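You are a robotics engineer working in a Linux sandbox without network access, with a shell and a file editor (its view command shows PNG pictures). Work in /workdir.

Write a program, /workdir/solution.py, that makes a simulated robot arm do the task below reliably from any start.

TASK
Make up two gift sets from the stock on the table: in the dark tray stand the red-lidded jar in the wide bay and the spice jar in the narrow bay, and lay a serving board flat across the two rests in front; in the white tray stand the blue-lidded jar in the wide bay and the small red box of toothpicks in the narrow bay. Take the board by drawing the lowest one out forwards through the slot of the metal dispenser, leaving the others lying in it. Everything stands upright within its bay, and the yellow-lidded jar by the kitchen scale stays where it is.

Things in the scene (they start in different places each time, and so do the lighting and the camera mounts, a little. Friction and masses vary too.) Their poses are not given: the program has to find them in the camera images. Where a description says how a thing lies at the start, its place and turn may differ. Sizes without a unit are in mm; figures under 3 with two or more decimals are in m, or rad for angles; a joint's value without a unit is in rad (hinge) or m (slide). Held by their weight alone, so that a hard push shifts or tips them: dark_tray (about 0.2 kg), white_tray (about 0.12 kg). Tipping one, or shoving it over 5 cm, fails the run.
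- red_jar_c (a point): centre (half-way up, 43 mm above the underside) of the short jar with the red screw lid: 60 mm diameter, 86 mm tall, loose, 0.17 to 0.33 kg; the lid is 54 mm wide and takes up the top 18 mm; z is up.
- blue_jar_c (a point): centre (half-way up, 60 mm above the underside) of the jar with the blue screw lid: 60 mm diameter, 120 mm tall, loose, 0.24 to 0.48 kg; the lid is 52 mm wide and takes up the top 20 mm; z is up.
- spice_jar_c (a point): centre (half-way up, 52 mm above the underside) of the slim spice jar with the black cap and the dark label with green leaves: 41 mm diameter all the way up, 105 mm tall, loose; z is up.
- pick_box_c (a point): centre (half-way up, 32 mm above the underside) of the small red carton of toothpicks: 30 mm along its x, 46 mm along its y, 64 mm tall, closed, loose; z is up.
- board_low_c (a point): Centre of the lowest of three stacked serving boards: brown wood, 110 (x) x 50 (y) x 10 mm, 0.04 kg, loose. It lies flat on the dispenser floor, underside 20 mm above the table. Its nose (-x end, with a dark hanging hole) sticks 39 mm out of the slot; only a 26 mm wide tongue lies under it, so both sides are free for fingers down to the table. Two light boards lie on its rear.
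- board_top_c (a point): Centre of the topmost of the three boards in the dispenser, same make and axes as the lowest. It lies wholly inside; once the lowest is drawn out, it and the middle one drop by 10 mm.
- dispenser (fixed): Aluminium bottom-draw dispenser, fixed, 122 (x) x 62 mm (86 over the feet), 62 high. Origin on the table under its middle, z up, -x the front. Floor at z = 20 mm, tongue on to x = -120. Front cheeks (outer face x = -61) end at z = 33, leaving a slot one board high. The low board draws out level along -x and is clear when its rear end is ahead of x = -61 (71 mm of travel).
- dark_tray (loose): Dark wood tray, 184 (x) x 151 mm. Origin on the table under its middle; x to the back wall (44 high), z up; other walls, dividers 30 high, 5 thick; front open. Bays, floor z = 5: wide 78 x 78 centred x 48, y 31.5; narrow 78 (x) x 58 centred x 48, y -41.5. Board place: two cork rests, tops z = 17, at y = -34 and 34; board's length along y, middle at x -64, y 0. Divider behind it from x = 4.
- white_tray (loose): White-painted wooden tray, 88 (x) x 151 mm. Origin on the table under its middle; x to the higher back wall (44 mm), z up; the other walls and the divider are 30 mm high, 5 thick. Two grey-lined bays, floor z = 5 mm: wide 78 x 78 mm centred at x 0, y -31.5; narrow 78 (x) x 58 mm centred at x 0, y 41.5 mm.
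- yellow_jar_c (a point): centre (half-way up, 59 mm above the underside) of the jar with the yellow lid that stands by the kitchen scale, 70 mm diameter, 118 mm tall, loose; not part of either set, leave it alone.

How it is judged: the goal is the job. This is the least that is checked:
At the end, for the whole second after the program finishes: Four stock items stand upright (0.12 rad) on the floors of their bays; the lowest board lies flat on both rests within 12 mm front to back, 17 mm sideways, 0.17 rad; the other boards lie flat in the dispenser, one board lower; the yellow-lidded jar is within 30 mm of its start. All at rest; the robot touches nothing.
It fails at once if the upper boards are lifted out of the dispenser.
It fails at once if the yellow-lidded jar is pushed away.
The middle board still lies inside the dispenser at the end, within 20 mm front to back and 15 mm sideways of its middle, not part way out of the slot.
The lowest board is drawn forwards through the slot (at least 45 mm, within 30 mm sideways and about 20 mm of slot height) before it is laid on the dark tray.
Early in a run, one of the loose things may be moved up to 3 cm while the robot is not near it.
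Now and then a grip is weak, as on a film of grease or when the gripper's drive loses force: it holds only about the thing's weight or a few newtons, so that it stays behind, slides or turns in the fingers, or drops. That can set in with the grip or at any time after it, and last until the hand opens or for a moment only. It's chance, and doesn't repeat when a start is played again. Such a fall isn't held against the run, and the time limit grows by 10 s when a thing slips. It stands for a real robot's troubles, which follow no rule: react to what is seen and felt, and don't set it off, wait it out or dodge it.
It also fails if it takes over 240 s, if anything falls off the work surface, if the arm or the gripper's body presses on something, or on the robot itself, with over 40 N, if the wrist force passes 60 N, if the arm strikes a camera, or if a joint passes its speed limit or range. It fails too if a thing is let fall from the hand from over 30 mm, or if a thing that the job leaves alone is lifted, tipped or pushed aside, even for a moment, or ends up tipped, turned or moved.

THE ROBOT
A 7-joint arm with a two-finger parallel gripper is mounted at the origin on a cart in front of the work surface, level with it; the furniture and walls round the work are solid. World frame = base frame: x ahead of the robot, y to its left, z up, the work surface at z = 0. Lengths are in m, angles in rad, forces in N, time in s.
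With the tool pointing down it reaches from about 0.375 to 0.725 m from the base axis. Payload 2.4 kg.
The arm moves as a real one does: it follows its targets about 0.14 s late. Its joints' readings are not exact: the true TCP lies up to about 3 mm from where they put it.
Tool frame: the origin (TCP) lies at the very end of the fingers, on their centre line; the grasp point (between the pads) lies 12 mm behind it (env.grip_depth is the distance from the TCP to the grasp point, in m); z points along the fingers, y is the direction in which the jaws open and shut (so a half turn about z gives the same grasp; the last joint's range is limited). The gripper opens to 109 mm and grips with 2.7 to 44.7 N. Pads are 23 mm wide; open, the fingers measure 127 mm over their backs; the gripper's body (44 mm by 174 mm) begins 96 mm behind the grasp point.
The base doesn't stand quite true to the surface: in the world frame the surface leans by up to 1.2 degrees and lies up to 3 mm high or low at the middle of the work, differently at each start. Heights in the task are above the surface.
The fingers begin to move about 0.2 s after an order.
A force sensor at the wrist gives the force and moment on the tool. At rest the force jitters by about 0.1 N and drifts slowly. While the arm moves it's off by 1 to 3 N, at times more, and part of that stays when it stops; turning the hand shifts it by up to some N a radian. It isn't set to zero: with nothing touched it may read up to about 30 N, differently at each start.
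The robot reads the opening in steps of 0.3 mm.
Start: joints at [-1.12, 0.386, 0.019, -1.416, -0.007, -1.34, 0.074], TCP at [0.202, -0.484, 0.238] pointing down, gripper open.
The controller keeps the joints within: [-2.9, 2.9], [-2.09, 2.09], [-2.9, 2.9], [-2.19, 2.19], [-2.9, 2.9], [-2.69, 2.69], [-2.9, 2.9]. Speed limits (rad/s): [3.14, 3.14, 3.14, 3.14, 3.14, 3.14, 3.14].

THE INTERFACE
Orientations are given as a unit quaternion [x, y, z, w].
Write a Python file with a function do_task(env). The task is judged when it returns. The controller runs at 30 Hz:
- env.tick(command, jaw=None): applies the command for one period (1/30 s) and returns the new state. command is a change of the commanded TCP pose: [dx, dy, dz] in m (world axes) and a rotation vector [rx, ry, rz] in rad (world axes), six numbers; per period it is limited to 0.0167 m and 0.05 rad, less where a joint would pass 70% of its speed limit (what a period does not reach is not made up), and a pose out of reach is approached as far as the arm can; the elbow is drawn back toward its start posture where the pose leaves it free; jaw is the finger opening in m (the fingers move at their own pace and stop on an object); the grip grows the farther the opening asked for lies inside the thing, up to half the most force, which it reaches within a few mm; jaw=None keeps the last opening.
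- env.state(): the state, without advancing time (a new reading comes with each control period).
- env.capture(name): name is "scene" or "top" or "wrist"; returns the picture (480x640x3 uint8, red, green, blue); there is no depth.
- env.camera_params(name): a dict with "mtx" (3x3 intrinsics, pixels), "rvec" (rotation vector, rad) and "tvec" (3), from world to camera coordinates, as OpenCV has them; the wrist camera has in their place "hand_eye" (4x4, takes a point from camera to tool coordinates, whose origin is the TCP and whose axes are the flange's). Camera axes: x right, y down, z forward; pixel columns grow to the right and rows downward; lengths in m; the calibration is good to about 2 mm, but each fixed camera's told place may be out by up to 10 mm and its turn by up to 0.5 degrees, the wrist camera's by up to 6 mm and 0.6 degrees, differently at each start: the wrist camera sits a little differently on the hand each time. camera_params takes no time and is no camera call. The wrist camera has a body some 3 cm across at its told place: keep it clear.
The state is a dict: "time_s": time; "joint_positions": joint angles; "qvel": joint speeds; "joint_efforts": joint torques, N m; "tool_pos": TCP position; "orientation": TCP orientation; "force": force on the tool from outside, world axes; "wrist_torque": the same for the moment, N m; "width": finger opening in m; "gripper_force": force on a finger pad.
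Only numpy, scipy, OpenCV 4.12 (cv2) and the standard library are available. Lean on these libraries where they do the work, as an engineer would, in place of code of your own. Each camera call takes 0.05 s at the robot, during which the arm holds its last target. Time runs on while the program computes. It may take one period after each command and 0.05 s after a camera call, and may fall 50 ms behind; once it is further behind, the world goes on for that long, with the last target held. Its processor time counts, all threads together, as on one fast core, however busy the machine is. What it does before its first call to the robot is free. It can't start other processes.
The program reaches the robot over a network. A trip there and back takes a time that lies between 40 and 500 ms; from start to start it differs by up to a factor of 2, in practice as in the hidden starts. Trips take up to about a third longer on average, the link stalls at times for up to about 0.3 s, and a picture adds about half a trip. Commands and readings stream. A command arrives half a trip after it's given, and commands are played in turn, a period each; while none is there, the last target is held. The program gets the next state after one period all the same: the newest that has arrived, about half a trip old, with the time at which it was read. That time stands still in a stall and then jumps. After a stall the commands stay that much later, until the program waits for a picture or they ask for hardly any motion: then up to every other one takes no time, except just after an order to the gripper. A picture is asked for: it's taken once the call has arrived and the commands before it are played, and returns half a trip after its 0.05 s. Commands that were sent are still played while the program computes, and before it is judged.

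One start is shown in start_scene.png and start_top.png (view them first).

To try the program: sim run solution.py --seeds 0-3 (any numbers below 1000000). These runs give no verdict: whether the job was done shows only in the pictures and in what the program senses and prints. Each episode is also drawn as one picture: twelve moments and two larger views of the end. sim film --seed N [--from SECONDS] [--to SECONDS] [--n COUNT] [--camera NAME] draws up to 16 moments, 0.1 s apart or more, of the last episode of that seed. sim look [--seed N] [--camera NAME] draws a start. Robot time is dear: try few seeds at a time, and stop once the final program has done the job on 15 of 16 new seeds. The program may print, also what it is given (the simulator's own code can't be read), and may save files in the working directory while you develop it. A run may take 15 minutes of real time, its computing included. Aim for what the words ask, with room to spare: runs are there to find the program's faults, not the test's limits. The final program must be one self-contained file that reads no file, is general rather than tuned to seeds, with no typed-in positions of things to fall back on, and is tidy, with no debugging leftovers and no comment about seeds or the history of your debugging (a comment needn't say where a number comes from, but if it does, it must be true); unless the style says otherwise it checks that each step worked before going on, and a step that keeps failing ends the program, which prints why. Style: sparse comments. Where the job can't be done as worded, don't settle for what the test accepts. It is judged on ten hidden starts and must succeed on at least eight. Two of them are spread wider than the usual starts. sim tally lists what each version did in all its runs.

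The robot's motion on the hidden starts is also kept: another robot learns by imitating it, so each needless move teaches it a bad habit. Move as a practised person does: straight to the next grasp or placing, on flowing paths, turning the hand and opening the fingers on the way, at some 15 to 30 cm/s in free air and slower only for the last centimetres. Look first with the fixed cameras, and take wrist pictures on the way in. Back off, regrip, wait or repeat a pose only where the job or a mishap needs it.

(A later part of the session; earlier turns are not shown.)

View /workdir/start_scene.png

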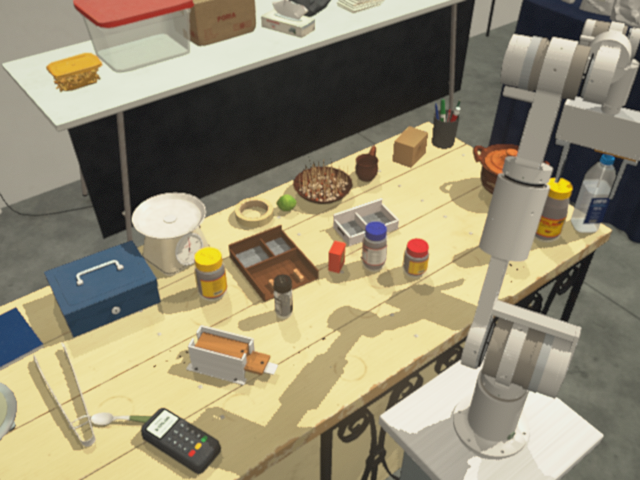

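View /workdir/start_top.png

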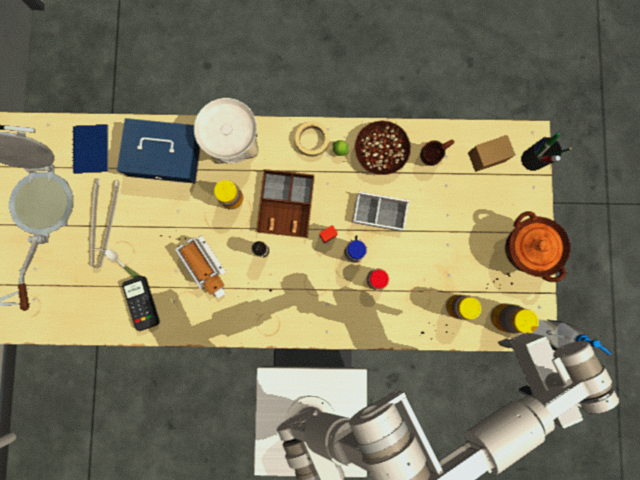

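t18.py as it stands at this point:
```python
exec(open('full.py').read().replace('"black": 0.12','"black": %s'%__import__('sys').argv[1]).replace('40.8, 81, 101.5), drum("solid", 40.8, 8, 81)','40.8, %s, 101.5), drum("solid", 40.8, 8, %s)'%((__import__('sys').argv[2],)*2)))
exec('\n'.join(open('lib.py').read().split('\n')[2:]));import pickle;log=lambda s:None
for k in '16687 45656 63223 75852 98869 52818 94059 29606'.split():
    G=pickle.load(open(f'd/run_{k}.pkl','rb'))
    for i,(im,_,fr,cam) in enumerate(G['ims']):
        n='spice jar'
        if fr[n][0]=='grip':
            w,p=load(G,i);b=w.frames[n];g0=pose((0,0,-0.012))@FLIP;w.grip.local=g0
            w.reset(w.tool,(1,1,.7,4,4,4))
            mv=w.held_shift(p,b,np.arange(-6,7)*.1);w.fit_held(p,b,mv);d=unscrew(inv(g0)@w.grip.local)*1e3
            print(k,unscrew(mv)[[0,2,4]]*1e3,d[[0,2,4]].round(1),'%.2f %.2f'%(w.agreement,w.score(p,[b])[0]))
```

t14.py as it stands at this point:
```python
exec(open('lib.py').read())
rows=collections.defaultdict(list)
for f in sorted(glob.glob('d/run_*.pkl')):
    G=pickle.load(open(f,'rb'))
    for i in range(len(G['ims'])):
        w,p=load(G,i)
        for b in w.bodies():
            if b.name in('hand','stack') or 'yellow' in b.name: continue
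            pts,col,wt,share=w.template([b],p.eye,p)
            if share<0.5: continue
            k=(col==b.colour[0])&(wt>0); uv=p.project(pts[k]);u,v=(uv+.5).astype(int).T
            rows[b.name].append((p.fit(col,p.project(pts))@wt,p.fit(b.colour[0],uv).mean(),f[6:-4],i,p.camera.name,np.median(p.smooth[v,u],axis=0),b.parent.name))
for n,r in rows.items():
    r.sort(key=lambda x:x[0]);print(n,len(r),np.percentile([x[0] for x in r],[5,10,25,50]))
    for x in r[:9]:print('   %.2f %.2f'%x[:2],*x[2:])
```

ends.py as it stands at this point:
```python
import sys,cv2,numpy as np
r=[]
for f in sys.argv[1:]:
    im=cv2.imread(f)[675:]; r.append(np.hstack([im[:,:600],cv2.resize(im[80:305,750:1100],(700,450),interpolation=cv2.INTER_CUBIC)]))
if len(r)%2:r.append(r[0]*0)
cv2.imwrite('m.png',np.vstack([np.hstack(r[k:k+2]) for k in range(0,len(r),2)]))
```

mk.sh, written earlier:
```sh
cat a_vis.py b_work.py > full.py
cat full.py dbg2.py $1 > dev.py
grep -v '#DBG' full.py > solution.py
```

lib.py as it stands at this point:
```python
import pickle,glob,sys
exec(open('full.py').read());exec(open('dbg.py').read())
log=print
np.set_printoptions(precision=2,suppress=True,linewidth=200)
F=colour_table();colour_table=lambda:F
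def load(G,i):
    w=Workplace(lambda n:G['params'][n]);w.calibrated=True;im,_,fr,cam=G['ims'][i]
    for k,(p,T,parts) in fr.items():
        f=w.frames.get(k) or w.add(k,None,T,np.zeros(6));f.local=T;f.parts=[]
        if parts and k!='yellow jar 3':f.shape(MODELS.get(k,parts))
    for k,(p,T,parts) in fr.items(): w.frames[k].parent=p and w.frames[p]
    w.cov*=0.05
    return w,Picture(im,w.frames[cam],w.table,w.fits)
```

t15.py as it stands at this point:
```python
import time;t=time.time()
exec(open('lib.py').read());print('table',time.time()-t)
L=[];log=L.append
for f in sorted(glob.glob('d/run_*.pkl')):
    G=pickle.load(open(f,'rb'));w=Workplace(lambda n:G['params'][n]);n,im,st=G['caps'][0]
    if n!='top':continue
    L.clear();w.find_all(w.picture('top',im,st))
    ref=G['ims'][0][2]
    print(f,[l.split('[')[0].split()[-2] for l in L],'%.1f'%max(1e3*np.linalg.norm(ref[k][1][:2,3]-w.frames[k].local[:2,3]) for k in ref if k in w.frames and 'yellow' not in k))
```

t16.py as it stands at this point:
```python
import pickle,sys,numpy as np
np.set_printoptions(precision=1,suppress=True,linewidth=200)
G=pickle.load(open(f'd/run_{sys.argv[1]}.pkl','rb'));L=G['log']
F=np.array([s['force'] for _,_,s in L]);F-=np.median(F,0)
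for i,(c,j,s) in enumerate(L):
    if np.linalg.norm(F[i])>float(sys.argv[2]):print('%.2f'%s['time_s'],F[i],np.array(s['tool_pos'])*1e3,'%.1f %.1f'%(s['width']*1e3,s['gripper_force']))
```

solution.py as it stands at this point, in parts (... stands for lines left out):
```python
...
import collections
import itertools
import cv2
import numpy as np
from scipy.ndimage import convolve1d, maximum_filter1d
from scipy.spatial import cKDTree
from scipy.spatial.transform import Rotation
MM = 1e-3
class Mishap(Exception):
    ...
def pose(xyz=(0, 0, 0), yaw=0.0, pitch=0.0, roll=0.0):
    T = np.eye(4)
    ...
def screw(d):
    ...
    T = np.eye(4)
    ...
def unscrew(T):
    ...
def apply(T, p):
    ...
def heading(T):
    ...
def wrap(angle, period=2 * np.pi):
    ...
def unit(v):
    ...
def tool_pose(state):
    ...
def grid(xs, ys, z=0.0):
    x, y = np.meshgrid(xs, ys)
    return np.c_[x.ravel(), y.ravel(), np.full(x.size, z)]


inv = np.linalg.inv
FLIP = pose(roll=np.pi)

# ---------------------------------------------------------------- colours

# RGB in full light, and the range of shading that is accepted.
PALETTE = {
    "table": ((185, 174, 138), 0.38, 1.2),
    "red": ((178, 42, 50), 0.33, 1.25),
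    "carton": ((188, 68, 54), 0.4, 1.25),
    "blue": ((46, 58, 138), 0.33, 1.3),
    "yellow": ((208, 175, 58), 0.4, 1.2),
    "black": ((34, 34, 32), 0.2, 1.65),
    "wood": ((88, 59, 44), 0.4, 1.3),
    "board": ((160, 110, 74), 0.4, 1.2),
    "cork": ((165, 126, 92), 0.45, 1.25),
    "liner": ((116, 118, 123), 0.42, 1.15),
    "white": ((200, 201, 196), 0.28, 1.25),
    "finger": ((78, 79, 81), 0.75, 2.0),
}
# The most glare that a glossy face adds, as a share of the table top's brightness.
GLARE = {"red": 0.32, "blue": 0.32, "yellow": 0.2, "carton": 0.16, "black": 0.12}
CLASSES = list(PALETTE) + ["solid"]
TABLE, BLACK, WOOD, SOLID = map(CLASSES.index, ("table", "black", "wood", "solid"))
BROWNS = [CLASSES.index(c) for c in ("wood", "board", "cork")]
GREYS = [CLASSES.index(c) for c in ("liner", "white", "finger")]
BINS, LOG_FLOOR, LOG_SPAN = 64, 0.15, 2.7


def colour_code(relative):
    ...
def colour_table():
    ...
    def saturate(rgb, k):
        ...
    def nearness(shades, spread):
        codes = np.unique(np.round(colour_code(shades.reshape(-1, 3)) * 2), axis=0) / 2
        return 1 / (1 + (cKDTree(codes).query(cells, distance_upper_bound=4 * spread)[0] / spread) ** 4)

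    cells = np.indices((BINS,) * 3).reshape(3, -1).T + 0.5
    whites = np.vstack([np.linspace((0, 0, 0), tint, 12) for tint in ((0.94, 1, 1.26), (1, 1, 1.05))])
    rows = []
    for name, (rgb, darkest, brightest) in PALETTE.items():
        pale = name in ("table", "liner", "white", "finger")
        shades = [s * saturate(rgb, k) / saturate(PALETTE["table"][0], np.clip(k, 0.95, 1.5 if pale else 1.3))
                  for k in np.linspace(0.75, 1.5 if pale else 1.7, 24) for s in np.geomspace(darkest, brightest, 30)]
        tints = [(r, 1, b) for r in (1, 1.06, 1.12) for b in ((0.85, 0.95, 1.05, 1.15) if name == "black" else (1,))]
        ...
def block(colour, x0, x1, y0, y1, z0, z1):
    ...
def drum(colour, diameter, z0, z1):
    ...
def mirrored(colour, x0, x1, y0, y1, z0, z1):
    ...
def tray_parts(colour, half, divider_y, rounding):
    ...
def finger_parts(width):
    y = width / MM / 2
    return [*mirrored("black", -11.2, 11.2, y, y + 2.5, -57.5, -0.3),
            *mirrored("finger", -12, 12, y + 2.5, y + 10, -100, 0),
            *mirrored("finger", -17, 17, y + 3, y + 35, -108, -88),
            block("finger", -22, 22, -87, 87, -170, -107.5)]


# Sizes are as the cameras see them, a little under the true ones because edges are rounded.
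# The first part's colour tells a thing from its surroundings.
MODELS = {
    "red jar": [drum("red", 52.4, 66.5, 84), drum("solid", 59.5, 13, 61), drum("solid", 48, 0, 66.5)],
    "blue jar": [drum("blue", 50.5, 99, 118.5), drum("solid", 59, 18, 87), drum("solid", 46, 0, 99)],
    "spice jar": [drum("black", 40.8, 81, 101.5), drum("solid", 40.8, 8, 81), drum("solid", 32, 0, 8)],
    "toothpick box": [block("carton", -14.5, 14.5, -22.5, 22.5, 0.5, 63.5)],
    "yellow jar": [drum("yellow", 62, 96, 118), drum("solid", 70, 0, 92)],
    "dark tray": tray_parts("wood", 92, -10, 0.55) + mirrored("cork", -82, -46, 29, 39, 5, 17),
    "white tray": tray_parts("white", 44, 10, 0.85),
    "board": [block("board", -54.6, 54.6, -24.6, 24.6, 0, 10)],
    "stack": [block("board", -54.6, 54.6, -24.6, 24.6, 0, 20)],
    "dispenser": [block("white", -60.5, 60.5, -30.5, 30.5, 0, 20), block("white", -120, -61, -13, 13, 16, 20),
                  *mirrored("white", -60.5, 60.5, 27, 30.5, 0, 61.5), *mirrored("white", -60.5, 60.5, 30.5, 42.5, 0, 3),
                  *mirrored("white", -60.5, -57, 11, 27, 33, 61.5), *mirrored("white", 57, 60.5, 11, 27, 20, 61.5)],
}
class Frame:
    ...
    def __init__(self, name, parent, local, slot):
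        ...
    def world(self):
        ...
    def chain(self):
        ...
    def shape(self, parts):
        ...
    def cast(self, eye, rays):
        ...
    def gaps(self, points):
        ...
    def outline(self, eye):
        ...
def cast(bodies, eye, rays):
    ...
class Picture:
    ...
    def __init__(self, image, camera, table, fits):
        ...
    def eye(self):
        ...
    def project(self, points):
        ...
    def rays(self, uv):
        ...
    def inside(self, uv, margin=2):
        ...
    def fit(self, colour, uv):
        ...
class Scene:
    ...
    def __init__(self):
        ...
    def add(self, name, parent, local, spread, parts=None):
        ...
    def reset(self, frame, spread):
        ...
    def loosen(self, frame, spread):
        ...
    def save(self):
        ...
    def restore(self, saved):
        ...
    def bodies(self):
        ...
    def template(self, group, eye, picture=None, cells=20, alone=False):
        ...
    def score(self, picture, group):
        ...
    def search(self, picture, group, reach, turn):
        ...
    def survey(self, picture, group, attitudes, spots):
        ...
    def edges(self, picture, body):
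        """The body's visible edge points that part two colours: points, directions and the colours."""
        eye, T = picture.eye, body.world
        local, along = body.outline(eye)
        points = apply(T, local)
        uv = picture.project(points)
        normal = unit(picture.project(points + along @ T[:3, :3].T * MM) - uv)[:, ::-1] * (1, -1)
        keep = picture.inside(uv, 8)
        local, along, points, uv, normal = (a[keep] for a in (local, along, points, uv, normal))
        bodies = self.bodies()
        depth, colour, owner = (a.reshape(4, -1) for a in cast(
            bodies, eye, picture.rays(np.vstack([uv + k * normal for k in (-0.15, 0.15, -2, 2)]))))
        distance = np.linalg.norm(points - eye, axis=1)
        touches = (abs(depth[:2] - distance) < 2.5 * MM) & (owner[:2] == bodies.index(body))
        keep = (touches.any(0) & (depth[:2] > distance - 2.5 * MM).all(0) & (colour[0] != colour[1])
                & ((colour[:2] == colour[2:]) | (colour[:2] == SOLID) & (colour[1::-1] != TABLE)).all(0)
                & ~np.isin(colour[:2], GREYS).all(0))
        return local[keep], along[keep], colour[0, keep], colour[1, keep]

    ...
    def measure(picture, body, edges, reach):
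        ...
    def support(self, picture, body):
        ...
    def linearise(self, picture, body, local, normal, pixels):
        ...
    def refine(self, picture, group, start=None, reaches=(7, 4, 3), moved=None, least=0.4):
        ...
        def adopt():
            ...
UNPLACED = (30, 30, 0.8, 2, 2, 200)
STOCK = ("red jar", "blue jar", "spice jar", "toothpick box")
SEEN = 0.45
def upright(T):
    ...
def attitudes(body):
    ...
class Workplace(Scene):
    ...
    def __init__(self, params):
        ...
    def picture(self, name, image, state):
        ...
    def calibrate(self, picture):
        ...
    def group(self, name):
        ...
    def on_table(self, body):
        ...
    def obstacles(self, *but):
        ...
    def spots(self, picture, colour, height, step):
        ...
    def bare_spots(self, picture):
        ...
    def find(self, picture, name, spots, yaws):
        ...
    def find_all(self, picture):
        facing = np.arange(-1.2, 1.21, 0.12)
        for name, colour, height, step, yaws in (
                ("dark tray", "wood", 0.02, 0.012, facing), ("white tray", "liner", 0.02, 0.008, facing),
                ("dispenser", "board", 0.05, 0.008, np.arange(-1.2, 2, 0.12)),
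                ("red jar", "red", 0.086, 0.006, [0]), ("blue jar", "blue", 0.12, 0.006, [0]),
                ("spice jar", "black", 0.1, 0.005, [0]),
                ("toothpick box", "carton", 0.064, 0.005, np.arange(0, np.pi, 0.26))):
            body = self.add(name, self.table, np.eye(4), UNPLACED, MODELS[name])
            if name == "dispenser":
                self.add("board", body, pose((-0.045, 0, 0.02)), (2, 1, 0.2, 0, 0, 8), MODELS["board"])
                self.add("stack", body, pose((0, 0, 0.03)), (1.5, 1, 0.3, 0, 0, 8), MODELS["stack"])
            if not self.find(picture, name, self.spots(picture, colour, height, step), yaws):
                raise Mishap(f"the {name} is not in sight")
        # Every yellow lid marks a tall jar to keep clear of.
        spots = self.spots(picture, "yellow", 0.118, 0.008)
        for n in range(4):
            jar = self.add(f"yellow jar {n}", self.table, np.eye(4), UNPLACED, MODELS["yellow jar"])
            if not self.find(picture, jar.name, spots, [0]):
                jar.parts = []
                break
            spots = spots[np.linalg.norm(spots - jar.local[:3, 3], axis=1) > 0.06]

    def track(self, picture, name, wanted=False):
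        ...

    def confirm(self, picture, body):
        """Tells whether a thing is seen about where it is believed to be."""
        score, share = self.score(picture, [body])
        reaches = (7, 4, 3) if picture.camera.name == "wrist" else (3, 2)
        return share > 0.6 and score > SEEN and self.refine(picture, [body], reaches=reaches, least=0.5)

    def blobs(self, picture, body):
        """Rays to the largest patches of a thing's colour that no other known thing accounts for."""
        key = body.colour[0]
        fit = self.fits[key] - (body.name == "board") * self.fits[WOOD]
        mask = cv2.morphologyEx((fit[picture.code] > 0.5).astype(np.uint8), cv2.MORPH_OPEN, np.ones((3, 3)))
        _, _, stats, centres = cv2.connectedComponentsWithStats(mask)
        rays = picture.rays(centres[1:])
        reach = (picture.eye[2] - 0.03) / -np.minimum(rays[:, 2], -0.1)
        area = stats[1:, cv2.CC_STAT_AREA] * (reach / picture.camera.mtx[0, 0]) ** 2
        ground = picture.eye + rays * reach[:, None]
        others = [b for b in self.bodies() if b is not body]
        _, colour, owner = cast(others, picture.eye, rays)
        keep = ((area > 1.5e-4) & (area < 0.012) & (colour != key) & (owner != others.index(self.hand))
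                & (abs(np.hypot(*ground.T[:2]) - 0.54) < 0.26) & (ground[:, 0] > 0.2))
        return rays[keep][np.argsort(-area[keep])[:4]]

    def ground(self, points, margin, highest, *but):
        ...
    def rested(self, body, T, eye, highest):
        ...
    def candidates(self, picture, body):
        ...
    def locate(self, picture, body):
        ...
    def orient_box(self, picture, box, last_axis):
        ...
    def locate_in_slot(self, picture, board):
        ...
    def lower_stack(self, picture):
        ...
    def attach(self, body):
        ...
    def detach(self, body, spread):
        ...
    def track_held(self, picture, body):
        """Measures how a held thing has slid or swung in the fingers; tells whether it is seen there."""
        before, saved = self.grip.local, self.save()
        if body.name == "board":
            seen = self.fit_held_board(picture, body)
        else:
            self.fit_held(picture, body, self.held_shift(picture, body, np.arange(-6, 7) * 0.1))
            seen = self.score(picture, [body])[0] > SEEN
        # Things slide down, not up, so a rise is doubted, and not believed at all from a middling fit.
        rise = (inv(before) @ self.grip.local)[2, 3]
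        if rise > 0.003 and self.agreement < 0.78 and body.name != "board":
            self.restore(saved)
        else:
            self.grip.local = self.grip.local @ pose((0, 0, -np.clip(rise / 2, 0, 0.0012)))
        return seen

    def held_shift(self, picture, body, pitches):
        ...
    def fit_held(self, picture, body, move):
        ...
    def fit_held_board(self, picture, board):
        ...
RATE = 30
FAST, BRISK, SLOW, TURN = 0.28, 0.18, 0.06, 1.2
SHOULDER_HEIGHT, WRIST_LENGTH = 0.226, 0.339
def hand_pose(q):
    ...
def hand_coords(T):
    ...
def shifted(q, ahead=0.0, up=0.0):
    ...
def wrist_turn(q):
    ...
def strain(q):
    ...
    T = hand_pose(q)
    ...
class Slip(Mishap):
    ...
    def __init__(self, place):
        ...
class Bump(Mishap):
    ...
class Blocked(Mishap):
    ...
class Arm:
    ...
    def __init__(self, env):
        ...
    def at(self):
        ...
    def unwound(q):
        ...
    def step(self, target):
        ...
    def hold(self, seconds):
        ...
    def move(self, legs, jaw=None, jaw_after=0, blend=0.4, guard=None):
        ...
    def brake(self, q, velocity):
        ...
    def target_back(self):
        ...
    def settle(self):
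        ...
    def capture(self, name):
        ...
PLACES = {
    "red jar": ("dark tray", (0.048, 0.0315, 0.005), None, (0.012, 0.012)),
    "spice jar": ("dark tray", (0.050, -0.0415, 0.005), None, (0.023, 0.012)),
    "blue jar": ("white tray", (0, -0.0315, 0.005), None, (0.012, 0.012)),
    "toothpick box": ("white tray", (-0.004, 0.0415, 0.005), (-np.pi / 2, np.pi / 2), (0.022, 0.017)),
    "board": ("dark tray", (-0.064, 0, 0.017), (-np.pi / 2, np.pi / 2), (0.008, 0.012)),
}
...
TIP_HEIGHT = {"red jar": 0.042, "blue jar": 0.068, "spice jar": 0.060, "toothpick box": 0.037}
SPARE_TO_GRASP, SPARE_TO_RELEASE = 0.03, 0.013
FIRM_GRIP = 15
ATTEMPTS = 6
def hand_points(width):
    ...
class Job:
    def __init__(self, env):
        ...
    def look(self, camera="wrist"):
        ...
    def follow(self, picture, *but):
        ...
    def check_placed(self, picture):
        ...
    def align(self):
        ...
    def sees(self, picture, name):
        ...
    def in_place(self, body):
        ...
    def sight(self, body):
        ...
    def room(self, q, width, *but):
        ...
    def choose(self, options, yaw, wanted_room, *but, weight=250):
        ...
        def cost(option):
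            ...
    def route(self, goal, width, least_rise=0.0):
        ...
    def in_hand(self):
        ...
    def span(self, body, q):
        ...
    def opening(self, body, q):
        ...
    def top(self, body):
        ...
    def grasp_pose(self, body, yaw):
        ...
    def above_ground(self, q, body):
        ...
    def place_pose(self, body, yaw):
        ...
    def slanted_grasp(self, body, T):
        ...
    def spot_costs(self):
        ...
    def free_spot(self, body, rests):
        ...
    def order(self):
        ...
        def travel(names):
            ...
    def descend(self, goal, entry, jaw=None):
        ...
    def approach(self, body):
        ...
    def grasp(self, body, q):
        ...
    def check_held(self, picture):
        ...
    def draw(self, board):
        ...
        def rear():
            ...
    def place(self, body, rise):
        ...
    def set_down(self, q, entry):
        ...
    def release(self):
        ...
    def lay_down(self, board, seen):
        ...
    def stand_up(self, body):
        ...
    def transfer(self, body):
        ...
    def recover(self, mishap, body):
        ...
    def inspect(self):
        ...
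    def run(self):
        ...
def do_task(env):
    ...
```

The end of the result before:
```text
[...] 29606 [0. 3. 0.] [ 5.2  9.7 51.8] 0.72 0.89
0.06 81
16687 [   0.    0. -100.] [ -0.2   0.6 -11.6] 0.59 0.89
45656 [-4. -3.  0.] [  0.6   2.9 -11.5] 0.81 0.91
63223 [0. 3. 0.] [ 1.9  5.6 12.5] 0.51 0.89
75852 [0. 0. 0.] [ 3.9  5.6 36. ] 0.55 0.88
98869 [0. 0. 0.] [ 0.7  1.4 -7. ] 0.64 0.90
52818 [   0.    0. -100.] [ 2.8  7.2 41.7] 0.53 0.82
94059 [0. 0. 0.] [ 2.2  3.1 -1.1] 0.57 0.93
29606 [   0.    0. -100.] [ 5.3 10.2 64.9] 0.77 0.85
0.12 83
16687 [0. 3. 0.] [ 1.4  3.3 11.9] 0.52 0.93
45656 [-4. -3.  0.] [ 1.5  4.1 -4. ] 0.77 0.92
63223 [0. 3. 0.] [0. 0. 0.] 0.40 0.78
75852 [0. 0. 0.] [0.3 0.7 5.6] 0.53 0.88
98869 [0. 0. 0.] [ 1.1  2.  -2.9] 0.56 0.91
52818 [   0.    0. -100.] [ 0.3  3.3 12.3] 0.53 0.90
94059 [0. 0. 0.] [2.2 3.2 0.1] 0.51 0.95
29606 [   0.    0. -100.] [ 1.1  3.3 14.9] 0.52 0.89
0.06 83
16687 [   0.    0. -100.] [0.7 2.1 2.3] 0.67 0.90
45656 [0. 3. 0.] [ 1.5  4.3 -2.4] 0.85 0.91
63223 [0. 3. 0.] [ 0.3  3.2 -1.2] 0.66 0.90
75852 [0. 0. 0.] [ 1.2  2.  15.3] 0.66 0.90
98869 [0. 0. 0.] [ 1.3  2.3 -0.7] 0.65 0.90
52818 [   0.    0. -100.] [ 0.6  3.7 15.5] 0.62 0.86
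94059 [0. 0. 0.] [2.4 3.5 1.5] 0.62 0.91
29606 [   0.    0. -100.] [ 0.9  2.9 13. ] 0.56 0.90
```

```bash
cd /workdir; python3 - <<'E'
def sub(f,pairs):
    s=open(f).read()
    for a,b in pairs:
        assert s.count(a)==1,a
        s=s.replace(a,b)
    open(f,'w').write(s)
sub('a_vis.py',[('"black": 0.12}','"cap": 0.14}'),
('''    "wood": ((88''','''    "cap": ((34, 34, 32), 0.2, 1.65),
    "wood": ((88'''),
('''TABLE, BLACK, WOOD, SOLID = map(CLASSES.index, ("table", "black", "wood", "solid"))''','''TABLE, BLACK, CAP, WOOD, SOLID = map(CLASSES.index, ("table", "black", "cap", "wood", "solid"))'''),
('''        tints = [(r, 1, b) for r in (1, 1.06, 1.12) for b in ((0.85, 0.95, 1.05, 1.15) if name == "black" else (1,))]''',
'''        blues = (0.85, 0.95, 1.05, 1.15) if name in ("black", "cap") else (1,)
        tints = [(r, 1, b) for r in (1, 1.06, 1.12) for b in blues]'''),
('drum("black", 40.8, 81, 101.5), drum("solid", 40.8, 8, 81)','drum("cap", 40.8, 82, 101.5), drum("solid", 40.8, 8, 82)'),
('''        return local[keep], along[keep], colour[0''','''        # Glare on the cap looks like the glass below it, so its edges go by plain black.
        colour[colour == CAP] = BLACK
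        return local[keep], along[keep], colour[0''')])
sub('b_work.py',[('("spice jar", "black"','("spice jar", "cap"'),('self.agreement < 0.78','self.agreement < 0.85')])
E
sh mk.sh; grep -n 'BLACK\|"black"' solution.py; sed -i 's/f.shape(MODELS.get(k,parts))/f.shape(finger_parts(2*parts[0][2][1]) if k=="hand" else MODELS.get(k,MODELS["yellow jar"]))/' lib.py; python3 t18.py 0 0;  python3 t14.py | grep -A8 -E 'spice'; python3 t15.py
```

```text
76:    "black": ((34, 34, 32), 0.2, 1.65),
88:TABLE, BLACK, CAP, WOOD, SOLID = map(CLASSES.index, ("table", "black", "cap", "wood", "solid"))
116:        blues = (0.85, 0.95, 1.05, 1.15) if name in ("black", "cap") else (1,)
156:    return [*mirrored("black", -11.2, 11.2, y, y + 2.5, -57.5, -0.3),
433:        colour[colour == CAP] = BLACK
584:        shift = shifts[picture.fit(BLACK, uv).mean(1).argmax()]
16687 [0. 3. 0.] [0.6 2.  0.7] 0.75 0.91
45656 [-4. -3.  0.] [ 1.   3.5 -7.6] 0.79 0.92
63223 [0. 3. 0.] [ 0.1  2.7 -4.7] 0.58 0.88
75852 [0. 0. 0.] [ 0.8  1.5 10.9] 0.73 0.88
98869 [0. 0. 0.] [ 0.9  1.7 -4.7] 0.80 0.91
52818 [0. 3. 0.] [0.  2.8 7.3] 0.75 0.88
94059 [0. 0. 0.] [ 2.1  3.  -1.5] 0.60 0.93
29606 [   0.    0. -100.] [0.6 2.4 9.2] 0.50 0.90
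spice jar 141 [0.62 0.72 0.78 0.83]
   -0.05 0.39 63223 3 wrist [165.72 156.56 123.61] table
   0.26 0.17 589 21 wrist [63.64 41.15 30.53] table
   0.35 0.15 63223 14 top [165.56 163.18 151.81] table
   0.37 0.20 98869 16 top [177.85 178.04 172.07] table
   0.44 0.31 64591 13 top [118.02 108.29  92.22] table
   0.55 0.93 95265 13 top [26.56 23.12 20.75] table
   0.59 0.95 61495 9 wrist [28.94 26.69 25.08] grip
   0.62 0.81 589 15 wrist [50.04 45.57 41.3 ] table
table 4.329875946044922
d/run_16687.pkl ['0.86', '0.87', '0.77', '0.91', '0.94', '0.84', '0.84', '0.73', '0.59', '0.84', '0.09'] 1.4
d/run_29606.pkl ['0.90', '0.86', '0.78', '0.89', '0.96', '0.83', '0.79', '0.76', '0.66', '0.87', '0.46'] 1.0
d/run_41802.pkl ['0.92', '0.87', '0.78', '0.85', '0.88', '0.77', '0.81', '0.85', '0.71', '0.83', '0.14'] 2.4
d/run_45656.pkl ['0.82', '0.85', '0.79', '0.91', '0.92', '0.81', '0.84', '0.80', '0.83', '0.71', '0.17'] 1.4
d/run_51818.pkl ['0.80', '0.87', '0.75', '0.89', '0.95', '0.80', '0.79', '0.87', '0.91', '0.75', '0.55'] 1.5
d/run_52818.pkl ['0.88', '0.86', '0.78', '0.91', '0.90', '0.83', '0.89', '0.72', '0.62', '0.82', '0.10'] 2.3
d/run_589.pkl ['0.85', '0.87', '0.77', '0.92', '0.93', '0.74', '0.77', '0.67', '0.71', '0.84', '0.08'] 1.3
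d/run_61495.pkl ['0.92', '0.87', '0.79', '0.79', '0.91', '0.77', '0.82', '0.71', '0.77', '0.82', '0.38'] 3.3
d/run_63223.pkl ['0.90', '0.87', '0.79', '0.89', '0.93', '0.80', '0.79', '0.66', '0.75', '0.85', '0.08'] 4.6
d/run_64591.pkl ['0.90', '0.88', '0.80', '0.91', '0.95', '0.82', '0.86', '0.74', '0.58', '0.27'] 6.0
d/run_75852.pkl ['0.86', '0.88', '0.81', '0.89', '0.93', '0.76', '0.84', '0.86', '0.80', '0.89', '0.08'] 2.2
d/run_77184.pkl ['0.89', '0.84', '0.82', '0.90', '0.94', '0.82', '0.85', '0.84', '0.88', '0.91', '0.13'] 1.5
d/run_7918.pkl ['0.90', '0.86', '0.74', '0.89', '0.94', '0.80', '0.87', '0.86', '0.87', '0.73', '0.12'] 2.0
d/run_8273.pkl ['0.91', '0.85', '0.78', '0.88', '0.90', '0.82', '0.85', '0.89', '0.87', '0.91', '0.09'] 2.1
d/run_86690.pkl ['0.90', '0.88', '0.77', '0.92', '0.94', '0.80', '0.85', '0.72', '0.73', '0.82', '0.17'] 9.4
d/run_94059.pkl ['0.89', '0.86', '0.80', '0.90', '0.93', '0.79', '0.85', '0.84', '0.67', '0.86', '0.04'] 1.8
d/run_95265.pkl ['0.87', '0.85', '0.77', '0.86', '0.87', '0.85', '0.86', '0.72', '0.77', '0.86', '0.07'] 4.2
d/run_98869.pkl ['0.92', '0.84', '0.80', '0.80', '0.90', '0.76', '0.81', '0.89', '0.80', '0.76', '0.44'] 1.3
```

```bash
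cd /workdir; sed -i "s/\[l.split('\[')\[0\].split()\[-2\] for l in L\]/L[-1]/" t15.py; python3 t15.py; awk 'length>120' solution.py; sim run solution.py --seeds 108-113
```

```text
table 4.329949378967285
d/run_16687.pkl find yellow jar 3 0.09 0.04 [0.75 0.05] 0.00 1.4
d/run_29606.pkl find yellow jar 3 0.46 0.07 [0.4  0.32] 0.00 1.0
d/run_41802.pkl find yellow jar 3 0.14 0.20 [ 0.32 -0.32] 0.00 2.4
d/run_45656.pkl find yellow jar 3 0.17 0.17 [0.66 0.2 ] 0.00 1.4
d/run_51818.pkl find yellow jar 3 0.55 0.03 [0.5  0.35] -0.00 1.5
d/run_52818.pkl find yellow jar 3 0.10 0.05 [0.73 0.16] 0.00 2.3
d/run_589.pkl find yellow jar 3 0.08 0.05 [0.76 0.02] 0.00 1.3
d/run_61495.pkl find yellow jar 3 0.38 0.01 [0.52 0.28] 0.00 3.3
d/run_63223.pkl find yellow jar 3 0.08 0.05 [0.75 0.03] 0.00 4.6
d/run_64591.pkl find yellow jar 2 0.27 0.24 [ 0.29 -0.35] 0.00 6.0
d/run_75852.pkl find yellow jar 3 0.08 0.06 [0.75 0.03] 0.00 2.2
d/run_77184.pkl find yellow jar 3 0.13 0.03 [0.73 0.03] 0.00 1.5
d/run_7918.pkl find yellow jar 3 0.12 0.03 [0.77 0.03] 0.00 2.0
d/run_8273.pkl find yellow jar 3 0.09 0.06 [0.74 0.02] 0.00 2.1
d/run_86690.pkl find yellow jar 3 0.17 0.01 [0.74 0.05] 0.00 9.4
d/run_94059.pkl find yellow jar 3 0.04 0.03 [0.54 0.49] 0.00 1.8
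d/run_95265.pkl find yellow jar 3 0.07 0.04 [0.77 0.02] 0.00 4.2
d/run_98869.pkl find yellow jar 3 0.44 0.05 [0.44 0.4 ] 0.00 1.3
seed 108: ran (48.41 s, 1.66 s of it while the program computed)
  peaks (forces smoothed over 0.04 s; joint_speed as a share of its limit): {'wrist_N': 5.88, 'joint_speed': 0.46}
  printed:
    Both gift sets are made up.
seed 109: ran (50.0 s, 1.76 s of it while the program computed)
  peaks (forces smoothed over 0.04 s; joint_speed as a share of its limit): {'wrist_N': 10.72, 'joint_speed': 0.37}
  printed:
    Both gift sets are made up.
seed 110: ran (58.24 s, 1.72 s of it while the program computed)
  peaks (forces smoothed over 0.04 s; joint_speed as a share of its limit): {'wrist_N': 7.07, 'joint_speed': 0.48}
  printed:
    Both gift sets are made up.
seed 111: ran (53.98 s, 2.21 s of it while the program computed)
  peaks (forces smoothed over 0.04 s; joint_speed as a share of its limit): {'wrist_N': 6.65, 'joint_speed': 0.44}
  printed:
    Trouble with the blue jar: it slipped out of the fingers
    Both gift sets are made up.
seed 112: ran (62.52 s, 2.61 s of it while the program computed)
  peaks (forces smoothed over 0.04 s; joint_speed as a share of its limit): {'wrist_N': 7.41, 'joint_speed': 0.46}
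  printed:
    Trouble with the board: it slipped out of the fingers
    Both gift sets are made up.
seed 113: ran (52.19 s, 2.29 s of it while the program computed)
  peaks (forces smoothed over 0.04 s; joint_speed as a share of its limit): {'wrist_N': 6.58, 'joint_speed': 0.5}
  printed:
    Both gift sets are made up.
seed 108 drawn, picture: /workdir/pics/film_41_108.png
seed 109 drawn, picture: /workdir/pics/film_41_109.png
seed 110 drawn, picture: /workdir/pics/film_41_110.png
seed 111 drawn, picture: /workdir/pics/film_41_111.png
seed 112 drawn, picture: /workdir/pics/film_41_112.png
seed 113 drawn, picture: /workdir/pics/film_41_113.png
6 run
```

```bash
cd /workdir; python3 ends.py pics/film_41_1*.png
```

View /workdir/m.png

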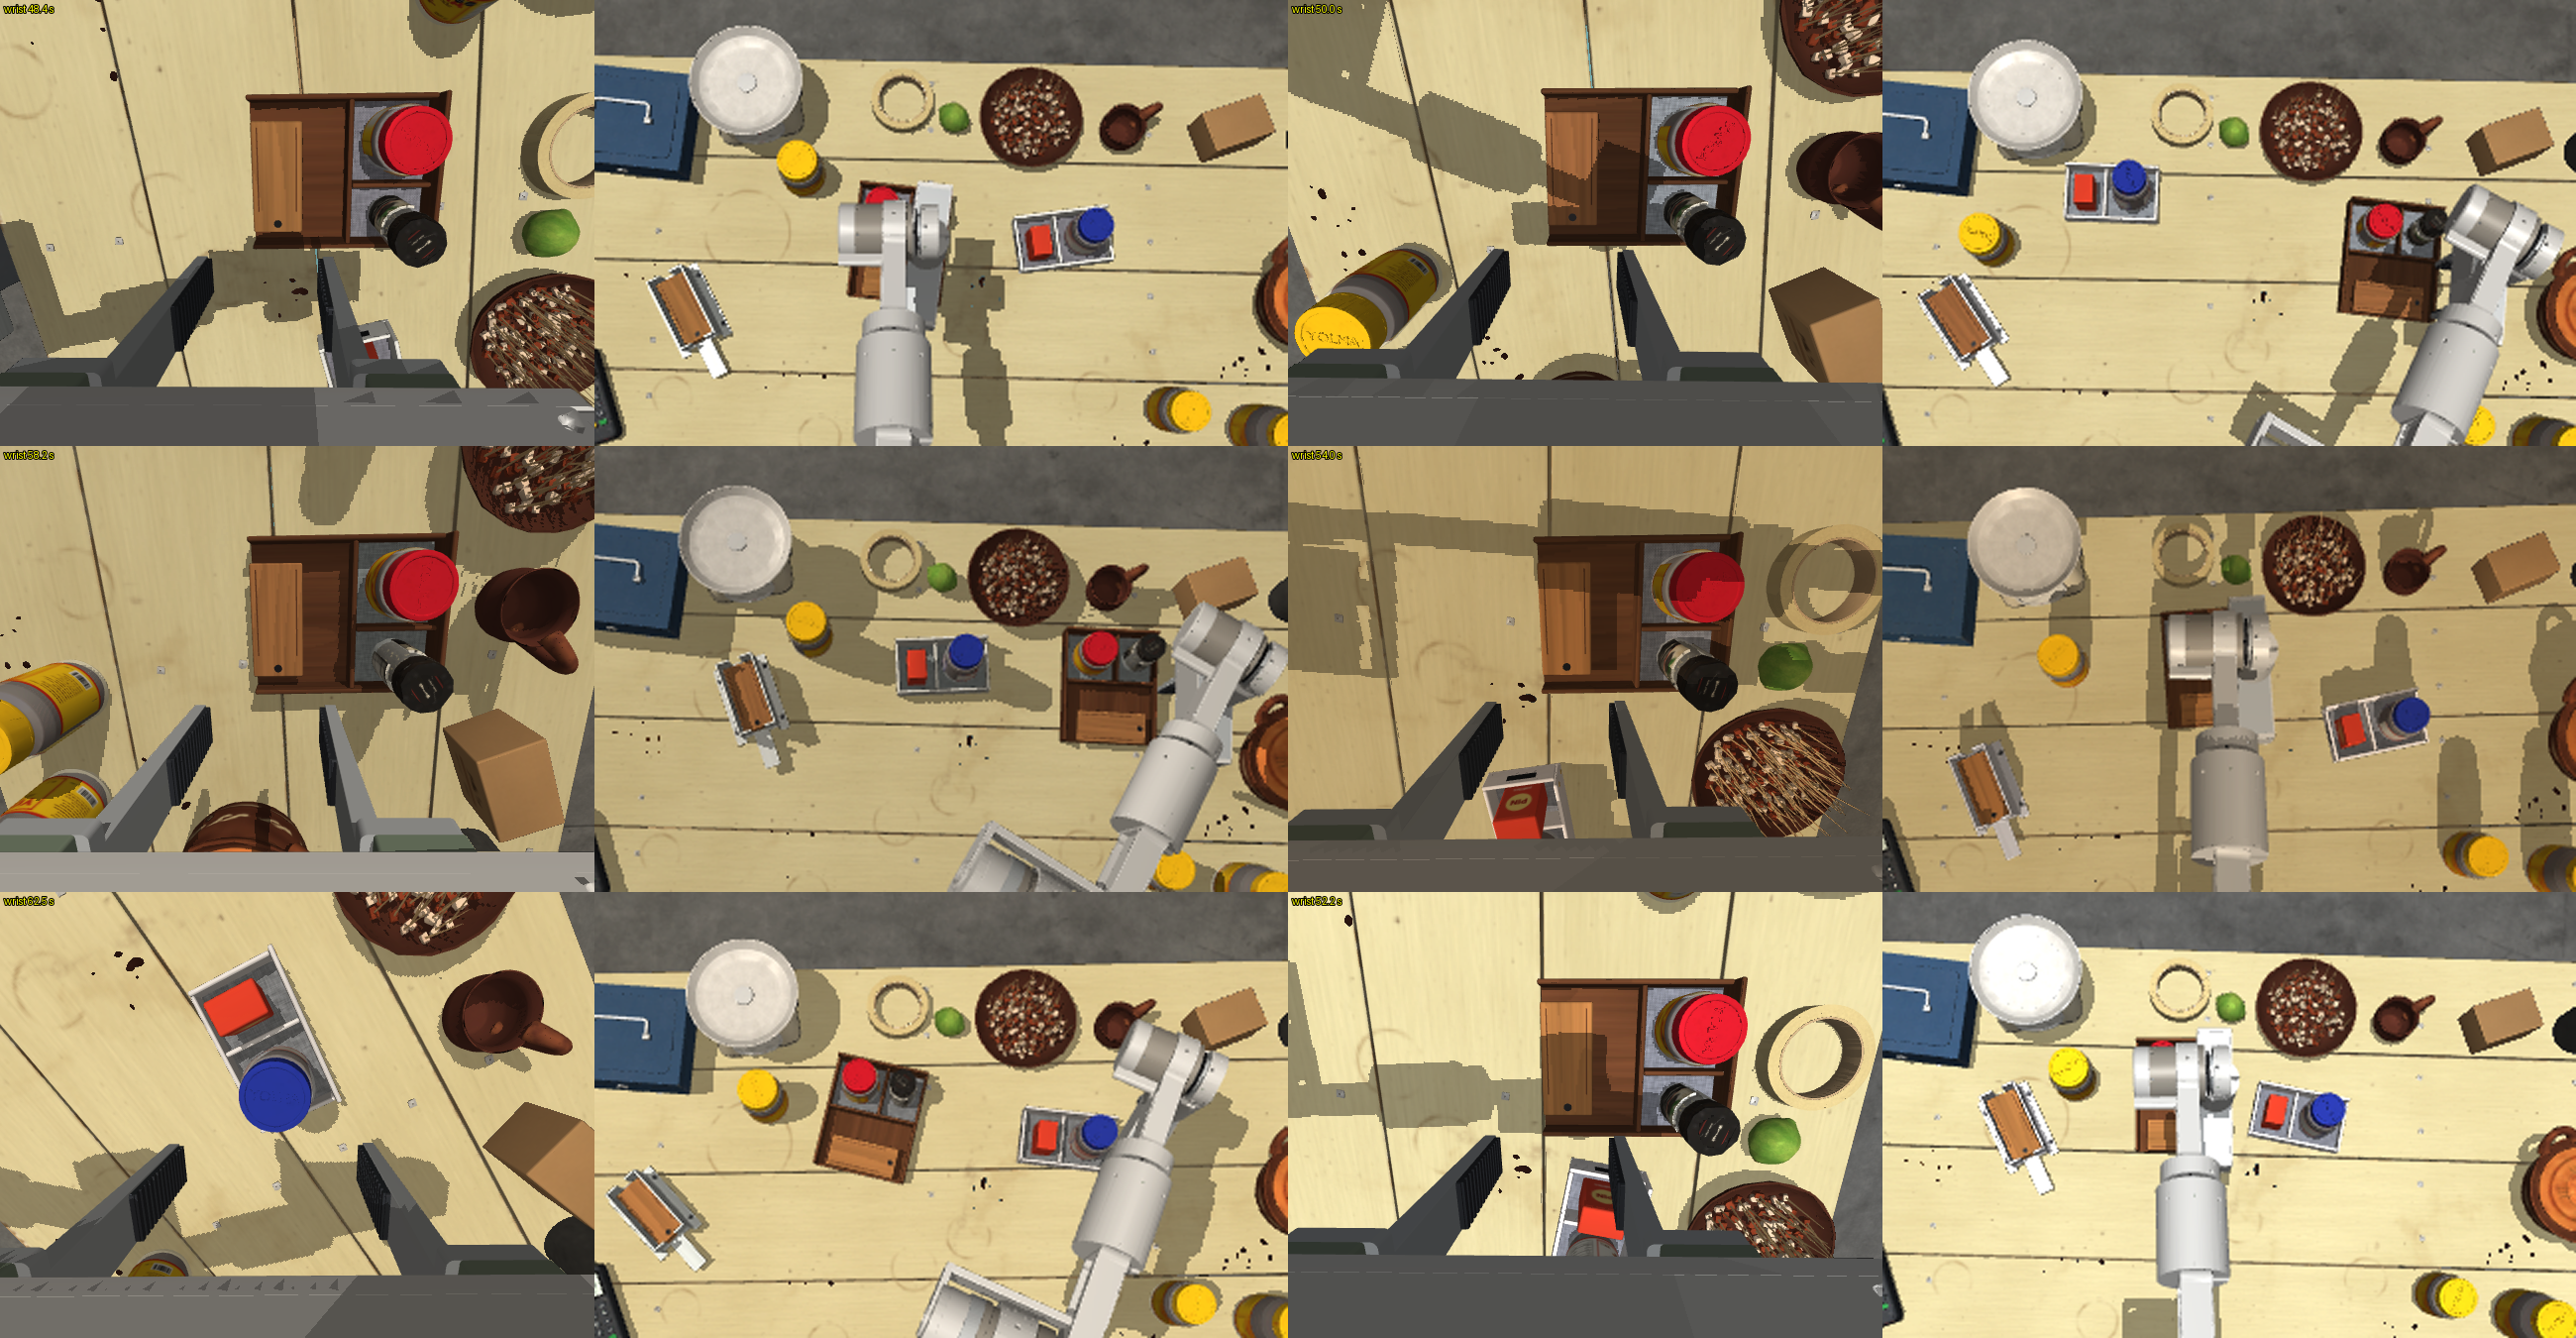

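```bash
cd /workdir; sim run dev.py --seeds 106 > o.txt; tail -22 o.txt|cut -c1-150; K=$(grep dump o.txt|awk '{print $2}'); python3 - $K <<'E'
exec(open('lib.py').read());exec(open('dbg.py').read())
G=pickle.load(open(f'd/run_{sys.argv[1]}.pkl','rb'))
i=max(i for i,x in enumerate(G['ims']) if x[3]=='top');w,p=load(G,i);print(i)
u,v=p.project(w.frames['blue jar'].world[:3,3]).astype(int)
cv2.imwrite('m.png',overlay(w,p,6)[(v-60)*6:(v+60)*6,(u-80)*6:(u+80)*6])
E
```

View /workdir/m.png

```text
      33.6       moved False agree 1.00 at [599.47 -11.7    0.12] -0.153
      33.6    confirm toothpick box wrist 0.86 1.00
      33.6    in_place toothpick box [-0.02  1.06 -0.19] tilt 0.003 yaw 1.571
      35.4 place blue jar q [ 0.59 -0.04  0.08 -0.16 -0.01 -0.  ]
      38.1    track dispenser 0.84 jump [ 0. -7.]
      38.1       moved False agree 0.90 at [493.44 380.83   0.13] 0.734
      40.1 grip board width 49.7 force 22.3 q [0.43 0.32 0.02 0.74 0.   0.  ]
      41.5    held board fit [ -0.24   0.03  -2.02   0.09 -16.54   3.37] agree 1.00 score 0.93 sup 1.00
      45.5    held board fit [ 0.28  0.26 -0.6  -0.27 30.31  5.84] agree 0.92 score 0.96 sup 0.89
      45.5    track dark tray 0.89 jump [-4.67  0.  ]
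      45.5       moved False agree 0.97 at [ 611.03 -371.5    -0.13] -0.042
      45.5    confirm spice jar wrist 0.68 0.87
      45.5    in_place spice jar [ 0.3  -1.65  1.74] tilt 0.008 yaw 0.241
      46.9 place board q [ 0.55 -0.41  0.02  1.52 -0.01  0.  ]
      48.5    confirm board wrist 0.80 0.94
      48.5    in_place board [-2.22 -2.78 -0.32] tilt 0.002 yaw 1.563
      49.2    confirm blue jar top 0.78 0.61
      49.2    in_place blue jar [-0.7  -0.79  0.04] tilt 0.001 yaw 0.165
    Both gift sets are made up.
    dump 90237
seed 106 drawn, picture: /workdir/pics/film_42_106.png
1 run
13
```

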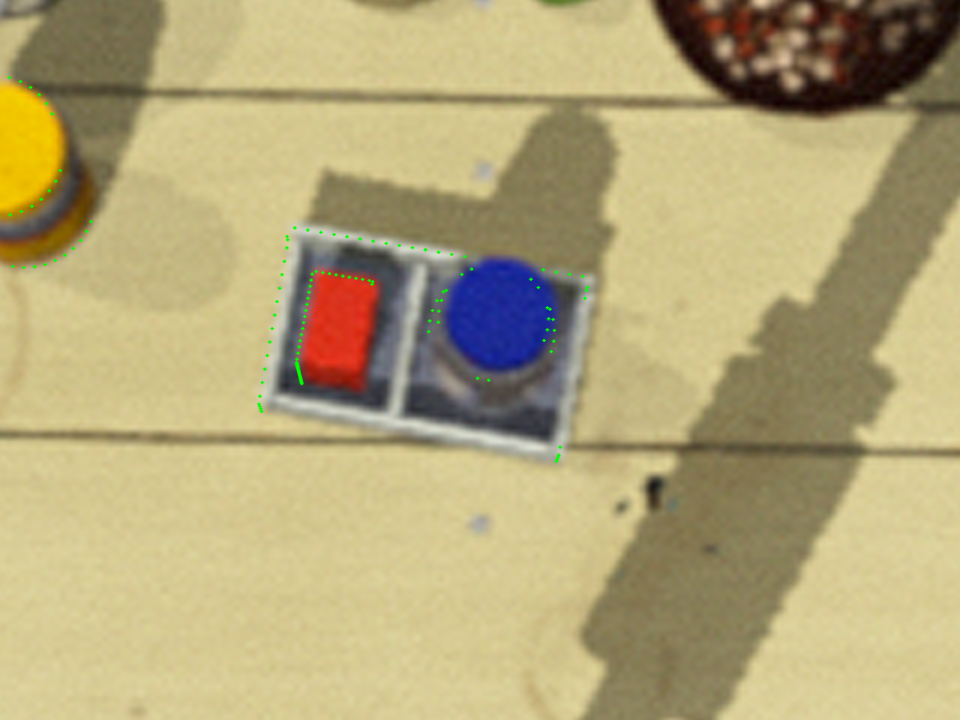

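```bash
cd /workdir; python3 - <<'E'
s=open('b_work.py').read()
a=s.index('        score, share = self.score(picture, [body])\n        reaches = (7, 4, 3)');b=s.index('    def blobs(')
s=s[:a]+'''        score, share = self.score(picture, [body])
        if share < 0.6:
            return False
        if picture.camera.name == "wrist":
            return score > SEEN and self.refine(picture, [body], least=0.5)
        if body.name == "board":
            return score > SEEN and self.refine(picture, [body], reaches=(3, 2), least=0.5)
        # From afar the stock shows too few edges to go by.
        score, found = self.search(picture, [body], 0.009, 0)
        log(f"   confirm {body.name} top {score:.2f} {(found-body.local)[:2,3]*1e3}")  #DBG
        if score > 0.62:
            body.local = found
        return score > 0.62

'''+s[b:]
open('b_work.py','w').write(s)
E
sh mk.sh; cat > t19.py <<'E'
exec(open('lib.py').read());log=lambda s:None
for f in sorted(glob.glob('d/run_*.pkl')):
    G=pickle.load(open(f,'rb'))
    ts=[i for i,x in enumerate(G['ims']) if x[3]=='top' and i]
    if not ts: continue
    w,p=load(G,ts[-1]);s=f[6:-4]
    for n in STOCK:
        b=w.frames[n];T=b.local;sc,fo=w.search(p,[b],.009,0)
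        b.local=pose((.022,0,0))@T;s2,f2=w.search(p,[b],.009,0);b.local=T
        s+=f' | {n[:4]} {sc:.2f} {((fo-T)[:2,3]*1e3).round()} off:{s2:.2f}'
    print(s)
E
python3 t19.py
```

```text
16687 | red  0.98 [ 3. -6.] off:0.84 | blue 0.95 [ 3. -3.] off:0.79 | spic 0.74 [ 0. -3.] off:0.52 | toot 0.85 [9. 3.] off:0.81
29606 | red  0.95 [ 6. -3.] off:0.83 | blue 0.91 [ 0. -6.] off:0.73 | spic 0.50 [ 6. -9.] off:0.15 | toot 0.79 [ 0. -3.] off:0.60
45656 | red  0.56 [9. 0.] off:0.57 | blue 0.93 [0. 0.] off:0.71 | spic 0.92 [-9.  0.] off:0.33 | toot 0.86 [ 3. -3.] off:0.77
51818 | red  0.57 [9. 3.] off:0.57 | blue 0.94 [ 0. -3.] off:0.71 | spic 1.00 [-9. -9.] off:0.00 | toot 0.91 [ 0. -6.] off:0.68
52818 | red  0.77 [6. 0.] off:0.72 | blue 0.96 [0. 0.] off:0.71 | spic 0.64 [ 9. -3.] off:0.22 | toot 0.76 [6. 0.] off:0.69
589 | red  0.99 [-6.  0.] off:0.18 | blue 0.95 [0. 0.] off:0.76 | spic 0.90 [-6.  0.] off:0.63 | toot 0.81 [ 3. -3.] off:0.68
63223 | red  0.97 [ 0. -3.] off:0.77 | blue 0.98 [-3.  0.] off:0.77 | spic 0.42 [ 0. -9.] off:0.42 | toot 0.88 [0. 0.] off:0.70
64591 | red  0.95 [0. 0.] off:0.78 | blue 0.96 [0. 0.] off:0.73 | spic 0.48 [ 0. -9.] off:0.45 | toot 0.89 [0. 0.] off:0.72
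75852 | red  0.95 [-3.  0.] off:0.71 | blue 0.99 [0. 3.] off:0.81 | spic 0.93 [-3.  3.] off:0.59 | toot 0.92 [-3.  0.] off:0.67
8273 | red  0.95 [ 0. -6.] off:0.77 | blue 0.98 [0. 0.] off:0.80 | spic 0.94 [0. 0.] off:0.64 | toot 0.91 [-3.  0.] off:0.70
86690 | red  0.81 [3. 0.] off:0.73 | blue 0.95 [ 0. -3.] off:0.74 | spic 0.98 [0. 0.] off:0.39 | toot 0.75 [ 3. -3.] off:0.67
90237 | red  0.93 [ 0. -6.] off:0.76 | blue 0.98 [ 3. -6.] off:0.86 | spic 0.91 [ 0. -3.] off:0.64 | toot 0.95 [ 0. -3.] off:0.77
95265 | red  0.96 [ 0. -6.] off:0.80 | blue 0.89 [3. 0.] off:0.74 | spic 0.69 [-6. -9.] off:0.42 | toot 0.83 [0. 0.] off:0.74
98869 | red  0.52 [ 9. -9.] off:0.51 | blue 0.97 [0. 0.] off:0.81 | spic 0.00 [ 0. -9.] off:0.10 | toot 0.90 [0. 0.] off:0.69
```

```bash
cd /workdir; sed -i 's/self.search(picture, \[body\], 0.009, 0)/self.search(picture, [body], 0.024, 0)/; s/score > 0.62/score > 0.7/' b_work.py; sed -i 's/,.009,0)/,.024,0)/g; s/off:{s2:.2f}/off:{s2:.2f} {((f2-T)[:2,3]*1e3).round()}/' t19.py; sh mk.sh; python3 t19.py | cut -c1-200
```

```text
16687 | red  0.98 [ 2. -5.] off:0.93 [ 6. -5.] | blue 0.97 [ 2. -2.] off:0.84 [6. 2.] | spic 0.79 [-2. -5.] off:0.66 [-1. -2.] | toot 0.85 [7. 2.] off:0.86 [6. 2.]
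29606 | red  0.95 [ 5. -2.] off:0.93 [ 6. -2.] | blue 0.93 [ 0. -5.] off:0.80 [ 6. -5.] | spic 0.52 [ 7. 19.] off:0.18 [22. 28.] | toot 0.79 [ 0. -5.] off:0.78 [ 1. -5.]
45656 | red  0.56 [ 9. -2.] off:0.57 [13.  0.] | blue 0.93 [0. 0.] off:0.84 [ 1. -2.] | spic 0.93 [-19.   2.] off:0.36 [-6. -9.] | toot 0.88 [ 2. -2.] off:0.86 [ 3. -2.]
51818 | red  0.58 [9. 0.] off:0.57 [15.  2.] | blue 0.94 [ 0. -2.] off:0.87 [ 1. -2.] | spic 1.00 [ 12. -14.] off:0.18 [ -6. -23.] | toot 0.91 [-2. -7.] off:0.90 [ 1. -5.]
52818 | red  0.78 [5. 2.] off:0.75 [6. 2.] | blue 0.96 [0. 0.] off:0.82 [1. 0.] | spic 0.65 [ 9. -2.] off:0.21 [13. -5.] | toot 0.76 [7. 0.] off:0.75 [6. 0.]
589 | red  1.00 [-26. -21.] off:0.19 [ 3. 28.] | blue 0.96 [-2.  0.] off:0.94 [ 1. -2.] | spic 0.90 [-5.  0.] off:0.79 [3. 0.] | toot 0.82 [ 0. -2.] off:0.80 [ 1. -2.]
63223 | red  0.97 [ 0. -2.] off:0.93 [ 3. -5.] | blue 0.98 [-2.  0.] off:0.81 [3. 0.] | spic 0.50 [ 14. -23.] off:0.44 [ 13. -14.] | toot 0.88 [0. 0.] off:0.86 [1. 0.]
64591 | red  0.96 [ 0. -2.] off:0.91 [ 3. -5.] | blue 0.96 [0. 0.] off:0.90 [1. 0.] | spic 0.49 [  5. -14.] off:0.46 [13. -7.] | toot 0.89 [2. 0.] off:0.89 [ 1. -2.]
75852 | red  0.95 [-2.  2.] off:0.93 [-1.  0.] | blue 0.99 [0. 2.] off:0.92 [1. 2.] | spic 0.91 [-2.  2.] off:0.73 [-4.  2.] | toot 0.93 [-2.  2.] off:0.92 [-1.  2.]
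8273 | red  0.95 [ 2. -5.] off:0.90 [ 3. -7.] | blue 0.98 [0. 0.] off:0.89 [3. 0.] | spic 0.94 [0. 0.] off:0.87 [-1.  0.] | toot 0.91 [-5.  0.] off:0.88 [-1. -2.]
86690 | red  0.82 [2. 2.] off:0.76 [3. 0.] | blue 0.96 [ 0. -2.] off:0.96 [ 1. -2.] | spic 0.98 [0. 0.] off:0.44 [ -4. -14.] | toot 0.76 [ 2. -2.] off:0.76 [ 3. -2.]
90237 | red  0.93 [ 2. -5.] off:0.91 [ 3. -5.] | blue 0.99 [ 2. -9.] off:0.90 [10. -7.] | spic 0.91 [ 0. -2.] off:0.78 [ 3. -5.] | toot 0.96 [ 0. -2.] off:0.93 [ 3. -2.]
95265 | red  0.97 [ 0. -5.] off:0.91 [ 6. -7.] | blue 0.90 [2. 0.] off:0.77 [8. 0.] | spic 0.71 [-5. -9.] off:0.69 [ 1. -9.] | toot 0.84 [2. 0.] off:0.83 [6. 0.]
98869 | red  0.53 [14. -7.] off:0.50 [ 20. -12.] | blue 0.97 [0. 0.] off:0.86 [6. 0.] | spic 0.45 [-28.   9.] off:0.10 [ -1. -16.] | toot 0.91 [ 0. -2.] off:0.91 [ 1. -2.]
```

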